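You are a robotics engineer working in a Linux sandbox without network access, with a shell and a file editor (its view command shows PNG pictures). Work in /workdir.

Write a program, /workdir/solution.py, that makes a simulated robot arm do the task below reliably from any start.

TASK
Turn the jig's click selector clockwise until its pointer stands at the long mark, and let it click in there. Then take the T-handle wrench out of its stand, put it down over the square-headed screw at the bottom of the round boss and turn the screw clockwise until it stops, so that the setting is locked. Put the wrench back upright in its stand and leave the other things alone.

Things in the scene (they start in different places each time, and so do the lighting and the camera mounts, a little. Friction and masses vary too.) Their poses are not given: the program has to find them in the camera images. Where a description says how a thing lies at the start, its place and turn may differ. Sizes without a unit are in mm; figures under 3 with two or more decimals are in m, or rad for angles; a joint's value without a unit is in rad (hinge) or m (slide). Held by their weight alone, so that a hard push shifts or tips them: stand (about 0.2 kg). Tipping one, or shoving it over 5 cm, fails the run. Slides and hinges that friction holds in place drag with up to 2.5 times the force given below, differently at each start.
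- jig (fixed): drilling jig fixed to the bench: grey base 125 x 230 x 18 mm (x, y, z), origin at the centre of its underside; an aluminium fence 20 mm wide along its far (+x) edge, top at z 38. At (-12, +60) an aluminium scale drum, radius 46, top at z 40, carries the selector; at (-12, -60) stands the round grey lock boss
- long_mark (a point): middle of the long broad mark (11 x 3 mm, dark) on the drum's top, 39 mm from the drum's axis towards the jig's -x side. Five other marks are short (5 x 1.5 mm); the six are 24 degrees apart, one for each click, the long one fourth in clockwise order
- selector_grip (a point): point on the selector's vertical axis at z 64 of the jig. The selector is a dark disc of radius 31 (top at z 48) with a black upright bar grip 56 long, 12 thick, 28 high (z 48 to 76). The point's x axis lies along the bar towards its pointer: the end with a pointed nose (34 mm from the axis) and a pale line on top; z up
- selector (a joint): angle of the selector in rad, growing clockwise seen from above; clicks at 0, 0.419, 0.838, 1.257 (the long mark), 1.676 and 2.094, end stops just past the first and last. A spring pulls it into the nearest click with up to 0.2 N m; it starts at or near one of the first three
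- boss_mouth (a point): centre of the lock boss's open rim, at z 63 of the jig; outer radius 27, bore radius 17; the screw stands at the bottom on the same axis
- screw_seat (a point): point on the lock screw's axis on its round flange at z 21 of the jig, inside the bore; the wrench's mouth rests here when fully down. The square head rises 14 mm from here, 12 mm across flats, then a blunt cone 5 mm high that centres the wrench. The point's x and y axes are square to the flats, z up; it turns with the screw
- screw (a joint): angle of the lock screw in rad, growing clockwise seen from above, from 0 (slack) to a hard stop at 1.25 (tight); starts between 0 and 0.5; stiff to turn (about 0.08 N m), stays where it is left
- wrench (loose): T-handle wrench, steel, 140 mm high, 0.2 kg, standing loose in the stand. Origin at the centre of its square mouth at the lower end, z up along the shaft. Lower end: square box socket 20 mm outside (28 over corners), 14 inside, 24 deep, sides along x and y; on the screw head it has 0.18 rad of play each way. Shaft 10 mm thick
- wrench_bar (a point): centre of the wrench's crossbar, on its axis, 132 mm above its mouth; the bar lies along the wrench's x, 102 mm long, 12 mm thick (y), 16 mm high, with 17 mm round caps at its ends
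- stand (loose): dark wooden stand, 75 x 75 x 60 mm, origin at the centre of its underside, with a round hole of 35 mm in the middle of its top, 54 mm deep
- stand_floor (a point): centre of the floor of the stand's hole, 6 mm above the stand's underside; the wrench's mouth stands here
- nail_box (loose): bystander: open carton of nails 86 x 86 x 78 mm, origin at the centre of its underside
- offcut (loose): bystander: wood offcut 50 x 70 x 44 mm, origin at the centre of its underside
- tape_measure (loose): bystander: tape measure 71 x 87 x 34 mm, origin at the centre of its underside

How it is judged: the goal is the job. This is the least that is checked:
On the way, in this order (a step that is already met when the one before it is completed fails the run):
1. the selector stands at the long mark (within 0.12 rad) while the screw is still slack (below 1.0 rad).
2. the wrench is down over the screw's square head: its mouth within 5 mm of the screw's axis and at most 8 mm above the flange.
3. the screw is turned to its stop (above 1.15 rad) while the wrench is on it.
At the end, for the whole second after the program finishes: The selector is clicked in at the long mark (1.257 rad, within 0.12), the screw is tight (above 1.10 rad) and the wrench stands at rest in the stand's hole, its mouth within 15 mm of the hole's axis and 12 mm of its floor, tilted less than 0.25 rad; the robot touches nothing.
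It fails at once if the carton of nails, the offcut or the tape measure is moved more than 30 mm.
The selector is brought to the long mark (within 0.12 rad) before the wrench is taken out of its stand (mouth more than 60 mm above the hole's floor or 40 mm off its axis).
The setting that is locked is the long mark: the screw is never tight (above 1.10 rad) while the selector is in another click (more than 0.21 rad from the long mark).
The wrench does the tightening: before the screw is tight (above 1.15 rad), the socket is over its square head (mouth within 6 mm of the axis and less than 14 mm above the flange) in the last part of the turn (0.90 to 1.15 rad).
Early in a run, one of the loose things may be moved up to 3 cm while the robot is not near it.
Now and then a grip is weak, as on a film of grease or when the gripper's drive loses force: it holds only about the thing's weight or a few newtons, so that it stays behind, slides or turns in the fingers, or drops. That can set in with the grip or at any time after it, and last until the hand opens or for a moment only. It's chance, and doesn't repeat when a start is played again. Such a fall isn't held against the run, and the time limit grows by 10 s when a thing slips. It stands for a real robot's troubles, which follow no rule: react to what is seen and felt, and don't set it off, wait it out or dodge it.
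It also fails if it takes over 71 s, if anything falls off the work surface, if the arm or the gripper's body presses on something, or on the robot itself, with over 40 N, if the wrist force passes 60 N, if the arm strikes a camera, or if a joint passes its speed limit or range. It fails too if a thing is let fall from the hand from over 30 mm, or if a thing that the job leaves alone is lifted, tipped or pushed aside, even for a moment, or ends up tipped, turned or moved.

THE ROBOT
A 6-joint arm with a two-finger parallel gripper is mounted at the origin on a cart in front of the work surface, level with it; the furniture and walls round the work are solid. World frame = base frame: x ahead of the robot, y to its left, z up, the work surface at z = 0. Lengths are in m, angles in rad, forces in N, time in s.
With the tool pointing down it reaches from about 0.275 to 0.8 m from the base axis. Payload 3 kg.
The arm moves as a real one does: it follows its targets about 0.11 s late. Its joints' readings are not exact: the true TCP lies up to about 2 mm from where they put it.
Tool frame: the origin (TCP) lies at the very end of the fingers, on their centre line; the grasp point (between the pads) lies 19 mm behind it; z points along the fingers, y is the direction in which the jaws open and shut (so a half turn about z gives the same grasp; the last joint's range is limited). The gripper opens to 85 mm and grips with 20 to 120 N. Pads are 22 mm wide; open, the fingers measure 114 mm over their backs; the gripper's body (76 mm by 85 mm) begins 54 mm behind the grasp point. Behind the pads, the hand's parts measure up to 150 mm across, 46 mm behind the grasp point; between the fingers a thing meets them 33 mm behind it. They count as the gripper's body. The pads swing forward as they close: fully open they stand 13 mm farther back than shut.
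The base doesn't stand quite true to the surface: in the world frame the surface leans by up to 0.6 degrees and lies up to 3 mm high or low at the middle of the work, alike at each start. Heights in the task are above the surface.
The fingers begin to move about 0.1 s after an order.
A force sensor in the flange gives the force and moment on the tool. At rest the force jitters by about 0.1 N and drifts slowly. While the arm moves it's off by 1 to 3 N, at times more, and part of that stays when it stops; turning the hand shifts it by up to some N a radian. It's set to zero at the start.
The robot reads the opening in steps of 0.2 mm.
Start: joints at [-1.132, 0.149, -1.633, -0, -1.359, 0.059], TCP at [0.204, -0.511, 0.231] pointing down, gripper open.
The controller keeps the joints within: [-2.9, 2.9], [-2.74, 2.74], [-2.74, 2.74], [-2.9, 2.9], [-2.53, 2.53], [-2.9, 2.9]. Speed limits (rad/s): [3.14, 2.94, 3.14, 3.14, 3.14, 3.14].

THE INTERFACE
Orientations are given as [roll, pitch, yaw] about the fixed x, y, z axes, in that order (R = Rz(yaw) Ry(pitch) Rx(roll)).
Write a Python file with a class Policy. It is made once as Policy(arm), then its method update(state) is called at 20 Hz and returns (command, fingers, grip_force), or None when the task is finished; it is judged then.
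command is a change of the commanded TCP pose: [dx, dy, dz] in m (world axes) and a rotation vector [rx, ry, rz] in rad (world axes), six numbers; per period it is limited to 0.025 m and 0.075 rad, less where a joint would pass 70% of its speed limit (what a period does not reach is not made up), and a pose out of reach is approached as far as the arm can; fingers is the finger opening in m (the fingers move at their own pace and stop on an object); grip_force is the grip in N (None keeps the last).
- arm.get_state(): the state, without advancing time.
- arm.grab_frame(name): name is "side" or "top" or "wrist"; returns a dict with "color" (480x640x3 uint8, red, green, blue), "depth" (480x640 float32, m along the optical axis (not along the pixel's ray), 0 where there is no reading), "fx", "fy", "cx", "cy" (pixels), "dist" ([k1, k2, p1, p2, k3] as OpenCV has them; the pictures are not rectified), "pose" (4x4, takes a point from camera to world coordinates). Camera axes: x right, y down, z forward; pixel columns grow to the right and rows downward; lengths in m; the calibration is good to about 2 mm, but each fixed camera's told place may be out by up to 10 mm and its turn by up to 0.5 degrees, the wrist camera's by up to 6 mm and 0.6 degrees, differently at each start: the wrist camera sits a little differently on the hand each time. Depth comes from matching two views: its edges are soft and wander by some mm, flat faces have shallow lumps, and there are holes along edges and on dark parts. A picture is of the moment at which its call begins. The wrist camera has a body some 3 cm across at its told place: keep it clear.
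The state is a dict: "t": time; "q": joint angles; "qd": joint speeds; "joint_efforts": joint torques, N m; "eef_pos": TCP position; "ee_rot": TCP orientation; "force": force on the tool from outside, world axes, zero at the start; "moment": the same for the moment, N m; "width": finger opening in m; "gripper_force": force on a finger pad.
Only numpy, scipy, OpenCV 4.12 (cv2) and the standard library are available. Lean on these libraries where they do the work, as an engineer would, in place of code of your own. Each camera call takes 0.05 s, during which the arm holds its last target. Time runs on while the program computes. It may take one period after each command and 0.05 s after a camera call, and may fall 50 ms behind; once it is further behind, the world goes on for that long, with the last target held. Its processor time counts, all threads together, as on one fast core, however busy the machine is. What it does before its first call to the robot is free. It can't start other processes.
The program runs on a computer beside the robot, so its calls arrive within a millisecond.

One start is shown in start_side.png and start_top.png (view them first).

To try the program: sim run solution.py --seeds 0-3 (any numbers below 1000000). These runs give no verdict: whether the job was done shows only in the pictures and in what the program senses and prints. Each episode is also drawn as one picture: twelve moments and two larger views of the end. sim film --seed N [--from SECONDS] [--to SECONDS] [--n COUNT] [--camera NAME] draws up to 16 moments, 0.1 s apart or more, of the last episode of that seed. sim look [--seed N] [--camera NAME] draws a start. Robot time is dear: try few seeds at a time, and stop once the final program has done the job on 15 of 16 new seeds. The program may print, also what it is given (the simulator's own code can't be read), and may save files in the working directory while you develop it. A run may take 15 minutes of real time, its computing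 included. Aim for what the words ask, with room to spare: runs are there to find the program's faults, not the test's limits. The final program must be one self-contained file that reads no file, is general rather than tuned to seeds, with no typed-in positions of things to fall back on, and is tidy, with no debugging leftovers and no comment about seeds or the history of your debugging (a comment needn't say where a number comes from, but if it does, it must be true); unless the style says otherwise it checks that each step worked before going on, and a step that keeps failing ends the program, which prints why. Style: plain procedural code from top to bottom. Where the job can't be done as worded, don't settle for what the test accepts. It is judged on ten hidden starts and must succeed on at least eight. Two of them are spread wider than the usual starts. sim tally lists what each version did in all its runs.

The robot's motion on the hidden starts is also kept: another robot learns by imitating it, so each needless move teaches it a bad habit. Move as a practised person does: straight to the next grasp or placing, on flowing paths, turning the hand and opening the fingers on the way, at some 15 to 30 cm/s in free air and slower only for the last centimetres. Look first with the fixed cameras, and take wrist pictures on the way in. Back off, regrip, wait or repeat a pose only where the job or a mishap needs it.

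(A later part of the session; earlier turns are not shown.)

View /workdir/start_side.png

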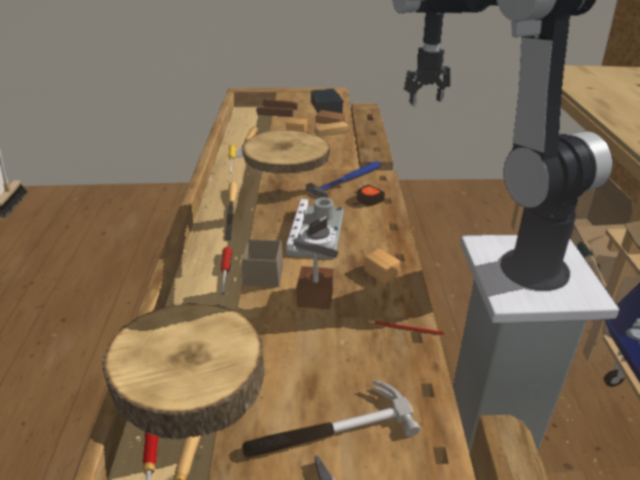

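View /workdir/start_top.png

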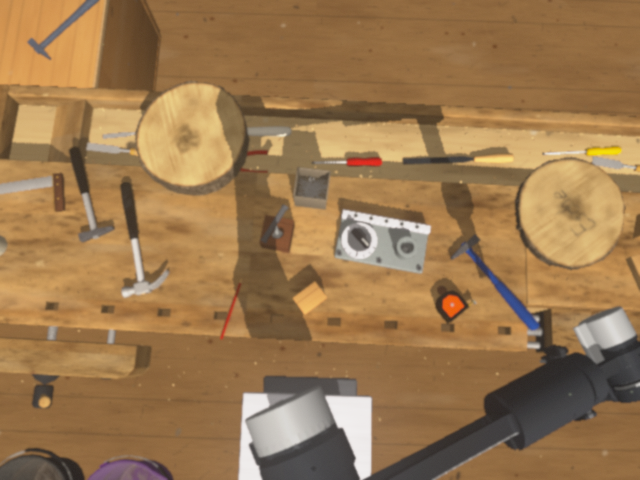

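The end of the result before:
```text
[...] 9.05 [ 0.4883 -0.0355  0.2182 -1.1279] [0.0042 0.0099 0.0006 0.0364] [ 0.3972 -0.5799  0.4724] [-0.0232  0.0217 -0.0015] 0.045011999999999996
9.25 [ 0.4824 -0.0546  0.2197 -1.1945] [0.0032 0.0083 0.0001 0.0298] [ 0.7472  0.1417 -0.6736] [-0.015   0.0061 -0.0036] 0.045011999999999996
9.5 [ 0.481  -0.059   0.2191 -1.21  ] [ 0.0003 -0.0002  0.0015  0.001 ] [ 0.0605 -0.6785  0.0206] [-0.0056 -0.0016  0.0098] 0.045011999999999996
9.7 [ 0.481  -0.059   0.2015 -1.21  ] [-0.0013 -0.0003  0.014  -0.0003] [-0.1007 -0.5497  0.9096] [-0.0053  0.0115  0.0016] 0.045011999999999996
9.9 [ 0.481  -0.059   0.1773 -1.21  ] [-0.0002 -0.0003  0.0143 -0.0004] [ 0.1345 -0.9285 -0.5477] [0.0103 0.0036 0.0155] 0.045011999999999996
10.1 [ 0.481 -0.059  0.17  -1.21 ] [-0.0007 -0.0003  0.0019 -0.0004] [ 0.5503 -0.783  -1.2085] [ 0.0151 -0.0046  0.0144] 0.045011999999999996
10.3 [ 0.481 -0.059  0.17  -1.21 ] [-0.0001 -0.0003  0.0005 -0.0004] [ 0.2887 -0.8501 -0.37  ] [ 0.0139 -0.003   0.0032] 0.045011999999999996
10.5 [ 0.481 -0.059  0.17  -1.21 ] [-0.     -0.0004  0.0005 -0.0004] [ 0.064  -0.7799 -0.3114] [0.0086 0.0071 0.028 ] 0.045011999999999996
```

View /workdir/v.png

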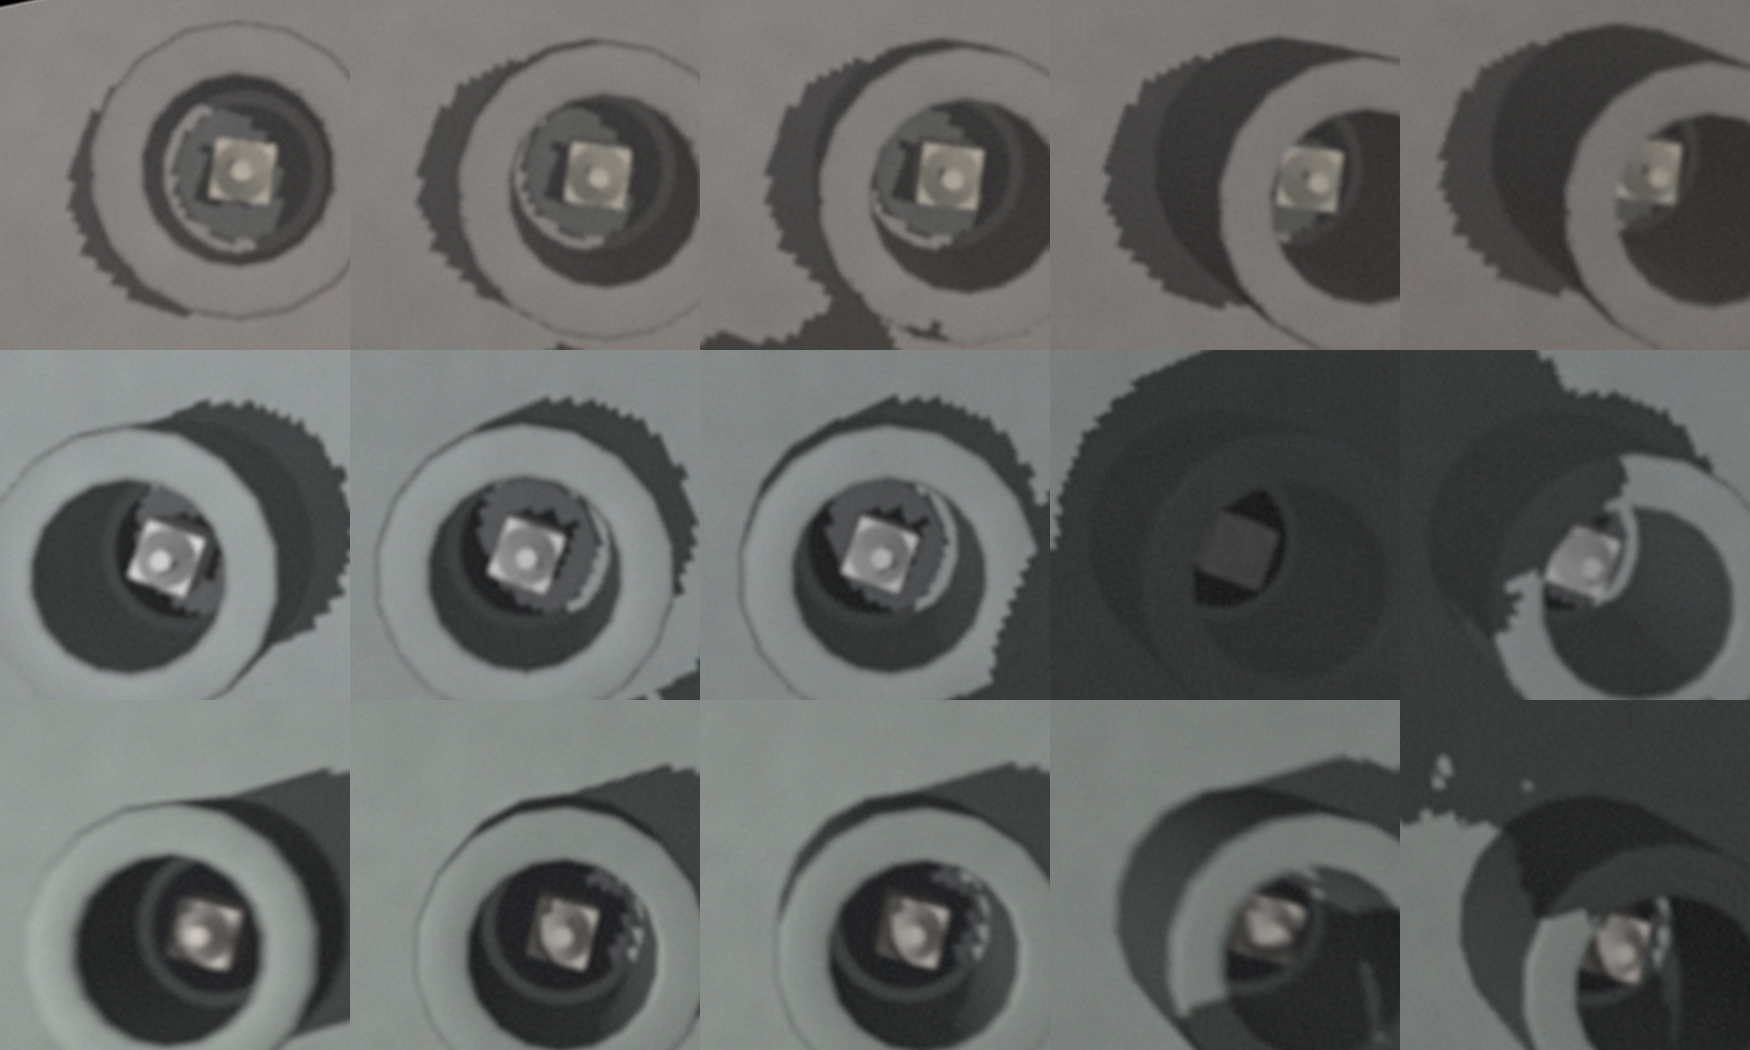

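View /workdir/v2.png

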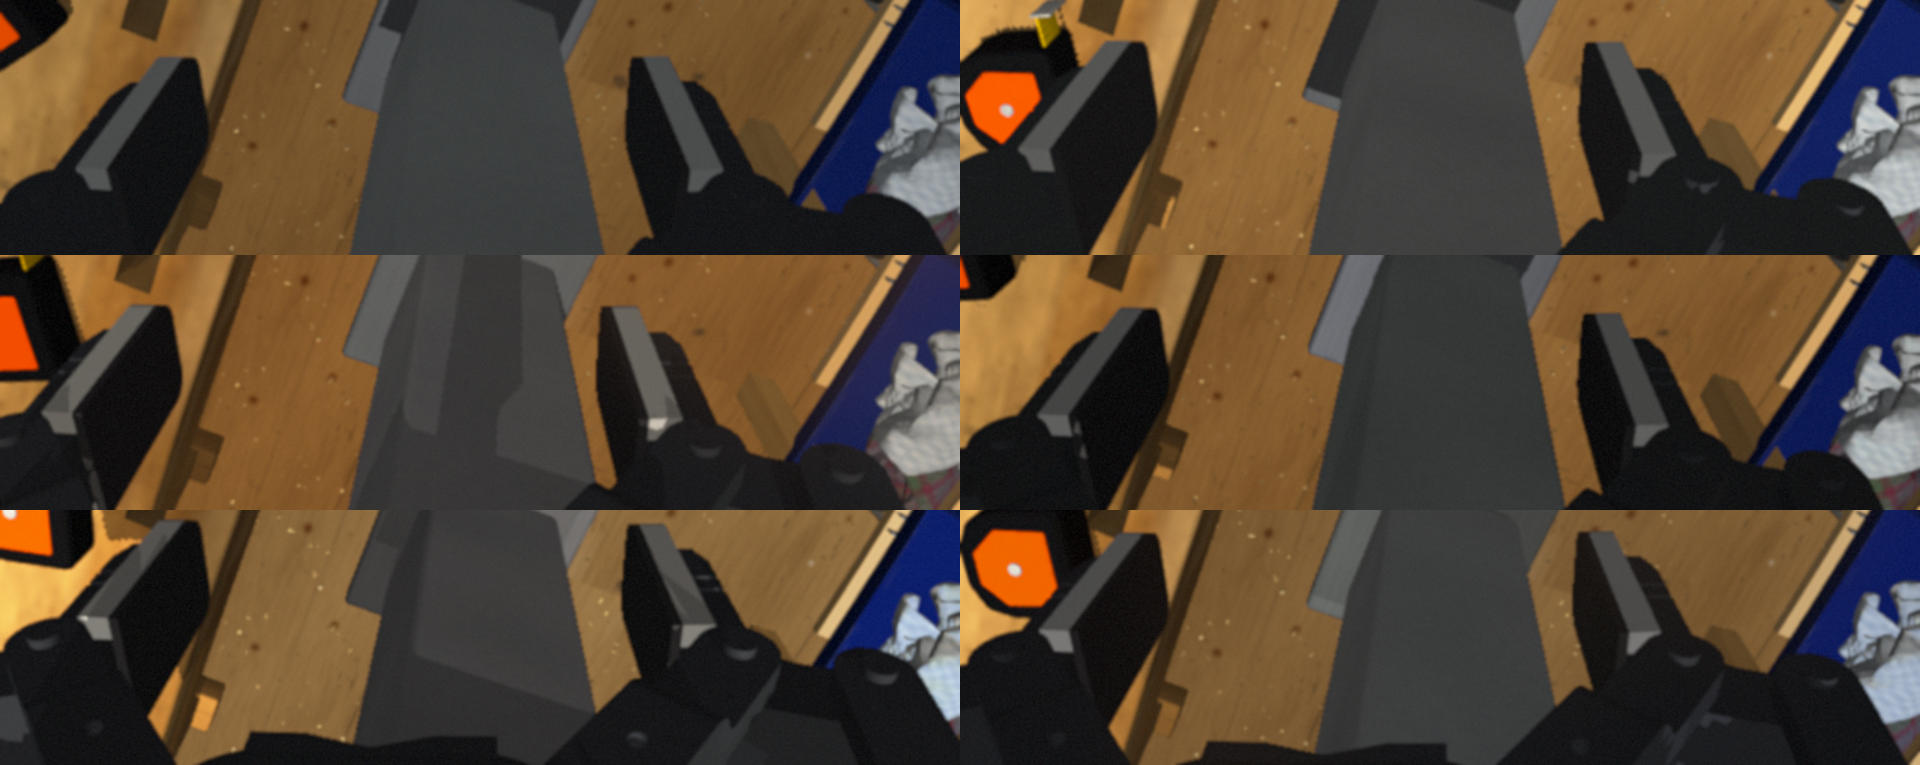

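```bash
cd /workdir; cat > wv.py <<'E'
import numpy as np, cv2
from scipy.spatial.transform import Rotation as Rot
def rz(a): return Rot.from_euler('z',a).as_matrix()
def intrinsics(f): return np.array([[f['fx'],0,f['cx']],[0,f['fy'],f['cy']],[0,0,1]])
def plan_view(f,centre,half,res):
    n=int(round(half/res));size=2*n+1
    R,c=f['pose'][:3,:3],f['pose'][:3,3]
    H=R.T@np.c_[[res,0,0],[0,res,0],centre-c-[n*res,n*res,0]]
    mx,my=cv2.initUndistortRectifyMap(intrinsics(f),np.asarray(f['dist'],float),np.linalg.inv(H),np.eye(3),(size,size),cv2.CV_32FC1)
    col=cv2.remap(f['color'],mx,my,cv2.INTER_LINEAR).astype(np.float32)
    d=cv2.remap(f['depth'],mx,my,cv2.INTER_NEAREST)
    k=np.arange(size);d0=H[2,0]*k+H[2,1]*k[:,None]+H[2,2]
    h=np.where(d>0,(1-d/d0)*(c[2]-centre[2]),np.nan)
    return col,h
def match(E,res,shape,reach,band,angles=(0,)):
    n=int((reach+2*band)/res);g=np.arange(-n,n+1,dtype=np.float32)*res;x,y=np.meshgrid(g,g)
    out=[]
    for a in angles:
        c,s=np.float32(np.cos(a)),np.float32(np.sin(a))
        d=shape(c*x+s*y,c*y-s*x)/band
        T=(-d*np.exp(-d*d)).astype(np.float32)
        S=cv2.matchTemplate(E.astype(np.float32),T/abs(T).sum(),cv2.TM_CCORR)
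        _,sc,_,(u,v)=cv2.minMaxLoc(S[1:-1,1:-1]);u+=1;v+=1
        out.append((sc,(u+vertex(S[v,u-1:u+2])-len(S)//2)*res,(v+vertex(S[v-1:v+2,u])-len(S)//2)*res))
    k=int(np.argmax([o[0] for o in out]));a=angles[k]
    if 0<k<len(angles)-1: a+=vertex([o[0] for o in out[k-1:k+2]])*(angles[1]-angles[0])
    return out[k][0],np.array([*out[k][1:],0]),a
def vertex(s): return float(np.clip((s[2]-s[0])/max(2*(2*s[1]-s[0]-s[2]),1e-9),-1,1))
def contrast(col,sig):
    L=np.log(col.mean(2)+8);return np.tanh((cv2.GaussianBlur(L,(0,0),.7)-cv2.GaussianBlur(L,(0,0),sig))/.08)
def level(h,tol=.004): return np.nan_to_num(np.where(h>3*tol,0,np.clip(2+h/tol*1.0,-1,1)))*np.isfinite(h)
def box(x,y,a,b): return np.maximum(abs(x)-a/2,abs(y)-b/2)
def ring_h(h,res,off,r0,r1):
    g=(np.arange(len(h))-len(h)//2)*res;r=np.hypot(g-off[0],g[:,None]-off[1]);v=h[(r>r0)&(r<r1)];ok=abs(v)<.015
    return (np.median(v[ok]) if ok.any() else np.nan),ok.mean()
def find_circle(f,p,r,r0,r1,dz):
    col,h=plan_view(f,p,r+.022,.0005)
    sc,off,_=match(-contrast(col,4),.0005,lambda x,y:np.hypot(x,y)-r,r,.0015)
    z,cov=ring_h(h,.0005,off,r0,r1);z-=dz
    c=f['pose'][:3,3];q=p+off
    return sc,cov,c+(q-c)*(1-z/(c[2]-p[2]))
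if __name__=='__main__':
  import glob,pickle,time
  np.set_printoptions(precision=1,suppress=True,linewidth=170);cv2.setNumThreads(1)
  for p in sorted(glob.glob('data/e_*')):
    d=pickle.load(open(p,'rb'));x,y,a=d['jig'];J=lambda *v:rz(a)@v+[x,y,0]
    print(p);obs=[]
    for i,f in enumerate(d['fr'][1:11]):
        t=time.time()
        s1,c1,D=find_circle(f,J(-.012,.06,.044),.031,.035,.043,-.004)
        s2,c2,B=find_circle(f,J(-.012,-.06,.063),.017,.020,.024,0)
        o='%d yaw %.2f disc %.2f %.2f %s bore %.2f %.2f %s'%(i+1,f['st']['ee_rot'][2],s1,c1,D*1e3,s2,c2,B*1e3)
        if s1>.45 and c1>.6:
            obs.append((0,f,D))
            col,h=plan_view(f,D+[0,0,.032],.046,.001);s,off,an=match(level(h),.001,lambda x,y:box(x-.002,y,.06,.012),.033,.004,a+np.pi+1.257-np.arange(-.2,2.3,.1));o+=' sel %.2f %.3f'%(s,a+np.pi+1.257-an)
        if s2>.4 and c2>.6:
            obs.append((1,f,B))
            col,h=plan_view(f,B-[0,0,.028],.013,.00025);s,off,an=match(contrast(col,8),.00025,lambda x,y:box(x,y,.012,.012),.0085,.001,a-np.arange(-.5,1.2,.1));o+=' screw %.2f %.3f %s'%(s,a-an,off*1e3)
        print(o,round(time.time()-t,3))
    A=[];b=[]
    for k,f,P in obs:
        R=Rot.from_euler('xyz',f['st']['ee_rot']).as_matrix();v=P-f['pose'][:3,3]
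        M=np.zeros((3,12));M[:,:3]=R;M[:,3:6]=np.cross(R.T,v).T;M[:,6+3*k:9+3*k]=-np.eye(3);W=np.array([1/.0003,1/.0003,1/.001])
        A.append(M*W[:,None]);b.append(-P*W)
    A.append(np.eye(12)[:6]/np.array([.003]*3+[.005]*3)[:,None]);b.append(np.zeros(6))
    A=np.vstack(A);b=np.concatenate(b);s=np.linalg.lstsq(A,b,rcond=None)[0];print(s*1e3,np.linalg.norm(s[6:8]-s[9:11]));print('sd',np.sqrt(np.diag(np.linalg.inv(A.T@A)))*1e3);print((A@s-b)[:-6].reshape(-1,3).T*[[.3],[.3],[1]])
E
python3 wv.py
```

```text
data/e_0.520_-0.170.pkl
1 yaw 0.22 disc 0.24 0.28 [ 492.8 -131.    49.4] bore 0.19 0.04 [ 517.5 -243.2   58.1] 0.012
2 yaw 0.57 disc 0.20 0.68 [ 490.3 -132.2   49.1] bore 0.76 1.00 [ 534.5 -243.6   67. ] screw 0.61 0.141 [-0.2  0.3  0. ] 0.024
3 yaw 0.73 disc 0.37 0.83 [ 492.4 -132.5   49.1] bore 0.69 1.00 [ 534.4 -244.1   66.9] screw 0.67 0.120 [-0.4 -0.1  0. ] 0.019
4 yaw 0.79 disc 0.39 0.95 [ 492.2 -132.5   49. ] bore 0.69 1.00 [ 534.4 -244.3   66.8] screw 0.71 0.115 [-0.5 -0.1  0. ] 0.018
5 yaw 0.96 disc 0.53 0.93 [ 491.8 -132.6   48.8] bore 0.70 1.00 [ 534.4 -245.2   66.7] sel 0.92 0.818 screw 0.62 0.102 [-0.4 -0.3  0. ] 0.034
6 yaw 1.17 disc 0.42 0.92 [ 492.5 -133.2   48.8] bore 0.39 0.53 [ 535.1 -246.    66.8] 0.008
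7 yaw 1.18 disc 0.40 0.88 [ 492.9 -132.7   48.9] bore 0.22 0.05 [ 529.9 -222.7   53.1] 0.007
8 yaw 0.34 disc 0.36 0.90 [ 494.3 -129.9   48.8] bore 0.48 0.72 [ 535.5 -242.8   66.6] screw 0.28 0.680 [1.  1.7 0. ] 0.019
9 yaw 0.34 disc 0.39 0.92 [ 493.8 -129.8   48.8] bore 0.71 1.00 [ 535.5 -242.9   66.5] screw 0.31 0.142 [-0.8 -0.6  0. ] 0.018
10 yaw 0.34 disc 0.51 0.93 [ 492.9 -129.9   48.5] bore 0.71 0.99 [ 535.4 -242.7   66.3] sel 0.93 0.824 screw 0.44 0.094 [-0.6 -0.2  0. ] 0.034
[   2.     3.1    0.1   -2.6    0.8    1.5  496.2 -132.7   48.5  538.6 -245.5   66.7] 0.12040586210937909
sd [0.8 0.7 3.  2.6 2.8 2.1 0.4 0.5 3.1 0.4 0.5 3. ]
[[-0.1  0.   0.  -0.1  0.1 -0.1  0.   0.1  0. ]
 [-0.2  0.1  0.1 -0.1  0.   0.1 -0.   0.1 -0. ]
 [ 0.2  0.1  0.   0.1  0.   0.  -0.1 -0.1 -0.3]]
data/e_0.540_0.165.pkl
1 yaw -0.32 disc -0.00 0.00 [nan nan nan] bore 0.11 0.06 [517.2 102.4  53.3] 0.01
2 yaw -0.11 disc 0.31 0.39 [545.3 225.1  51.7] bore 0.75 1.00 [500.5 116.2  70.1] screw 0.65 0.346 [-0.3  0.6  0. ] 0.02
3 yaw -0.01 disc 0.39 0.82 [545.7 225.   51.4] bore 0.68 1.00 [500.9 115.8  69.2] screw 0.62 0.327 [-0.4  0.3  0. ] 0.02
4 yaw 0.04 disc 0.39 0.91 [545.9 225.   51.1] bore 0.71 1.00 [501.  115.6  69.1] screw 0.65 0.332 [-0.5  0.2  0. ] 0.02
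5 yaw 0.21 disc 0.30 0.97 [546.9 224.7  50.7] bore 0.21 1.00 [501.8 115.   69. ] 0.008
6 yaw 0.42 disc 0.39 0.92 [548.4 225.2  50.3] bore 0.20 0.35 [502.  112.4  68.5] 0.007
7 yaw 0.44 disc 0.39 0.88 [549.3 225.1  50.4] bore 0.27 0.10 [515.3 107.4  53.8] 0.007
8 yaw -0.40 disc 0.38 0.86 [547.4 226.1  50.4] bore 0.65 1.00 [500.9 116.   68.5] screw 0.25 0.388 [-0.7 -0.1  0. ] 0.019
9 yaw -0.40 disc 0.37 0.90 [547.2 226.6  50.4] bore 0.69 0.99 [501.  116.2  68.5] screw 0.47 0.447 [-1.4 -0.6  0. ] 0.022
10 yaw -0.40 disc 0.46 0.96 [545.3 228.3  50.3] bore 0.64 0.99 [500.5 116.7  68.2] sel 0.85 0.004 screw 0.47 0.329 [-0.1  0.5  0. ] 0.033
[  1.1  -2.2   0.1  -4.3   3.8   1.9 547.7 228.6  49.8 502.9 117.   68.7] 0.12024556858641773
sd [1.1 1.1 3.  2.7 3.1 2.5 1.  1.  3.2 0.8 1.  3. ]
[[-0.1  0.   0.1  0.   0.2 -0.  -0.2]
 [ 0.1 -0.  -0.1 -0.1 -0.   0.   0.1]
 [ 0.8  0.2  0.1 -0.2 -0.3  0.  -0.5]]
data/e_0.555_0.140.pkl
1 yaw -0.25 disc -0.00 0.00 [nan nan nan] bore 0.11 0.25 [506.5  84.6  65.9] 0.009
2 yaw -0.02 disc 0.25 0.40 [552.1 195.3  47.5] bore 0.92 0.99 [513.3  83.5  66.5] screw 0.73 0.258 [-0.5 -0.5  0. ] 0.019
3 yaw 0.09 disc 0.28 0.88 [552.1 195.1  47.5] bore 0.84 1.00 [513.3  82.6  66.9] screw 0.69 0.248 [-0.3 -0.4  0. ] 0.019
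4 yaw 0.14 disc 0.27 0.96 [552.4 195.5  47.5] bore 0.83 0.99 [513.7  82.7  67. ] screw 0.65 0.275 [-0.4 -0.4  0. ] 0.019
5 yaw 0.32 disc 0.39 0.95 [552.8 195.6  47.7] bore 0.59 1.00 [514.7  82.8  67. ] screw 0.39 0.245 [-1.1 -1.3  0. ] 0.021
6 yaw 0.52 disc 0.37 0.93 [553.9 194.8  47.8] bore 0.15 0.11 [532.5  89.5  60.6] 0.007
7 yaw 0.54 disc 0.30 0.86 [554.4 194.8  47.8] bore 0.25 0.01 [536.8  88.6  59.7] 0.007
8 yaw -0.30 disc 0.37 0.85 [552.2 197.5  47.7] bore 0.53 0.99 [512.4  84.4  67.3] screw 0.19 0.828 [ 2.5 -0.5  0. ] 0.019
9 yaw -0.30 disc 0.38 0.93 [551.8 197.7  47.8] bore 0.47 1.00 [511.8  84.1  67.3] screw 0.28 0.416 [-0.9 -1.3  0. ] 0.018
10 yaw -0.30 disc 0.35 0.94 [551.1 197.3  47.9] bore 0.58 1.00 [512.   84.2  67.4] screw 0.38 0.402 [-2.1 -2.5  0. ] 0.018
[  2.   -3.4  -0.3   2.7   1.9  -0.8  -0.    0.    0.  515.7  87.2  67.1] 0.5230131551567578
Traceback (most recent call last):
  File "/workdir/wv.py", line 66, in <module>
    A=np.vstack(A);b=np.concatenate(b);s=np.linalg.lstsq(A,b,rcond=None)[0];print(s*1e3,np.linalg.norm(s[6:8]-s[9:11]));print('sd',np.sqrt(np.diag(np.linalg.inv(A.T@A)))*1e3);print((A@s-b)[:-6].reshape(-1,3).T*[[.3],[.3],[1]])
                                                                                                                                                   ~~~~~~~~~~~~~^^^^^^^
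numpy.linalg.LinAlgError: Singular matrix
```

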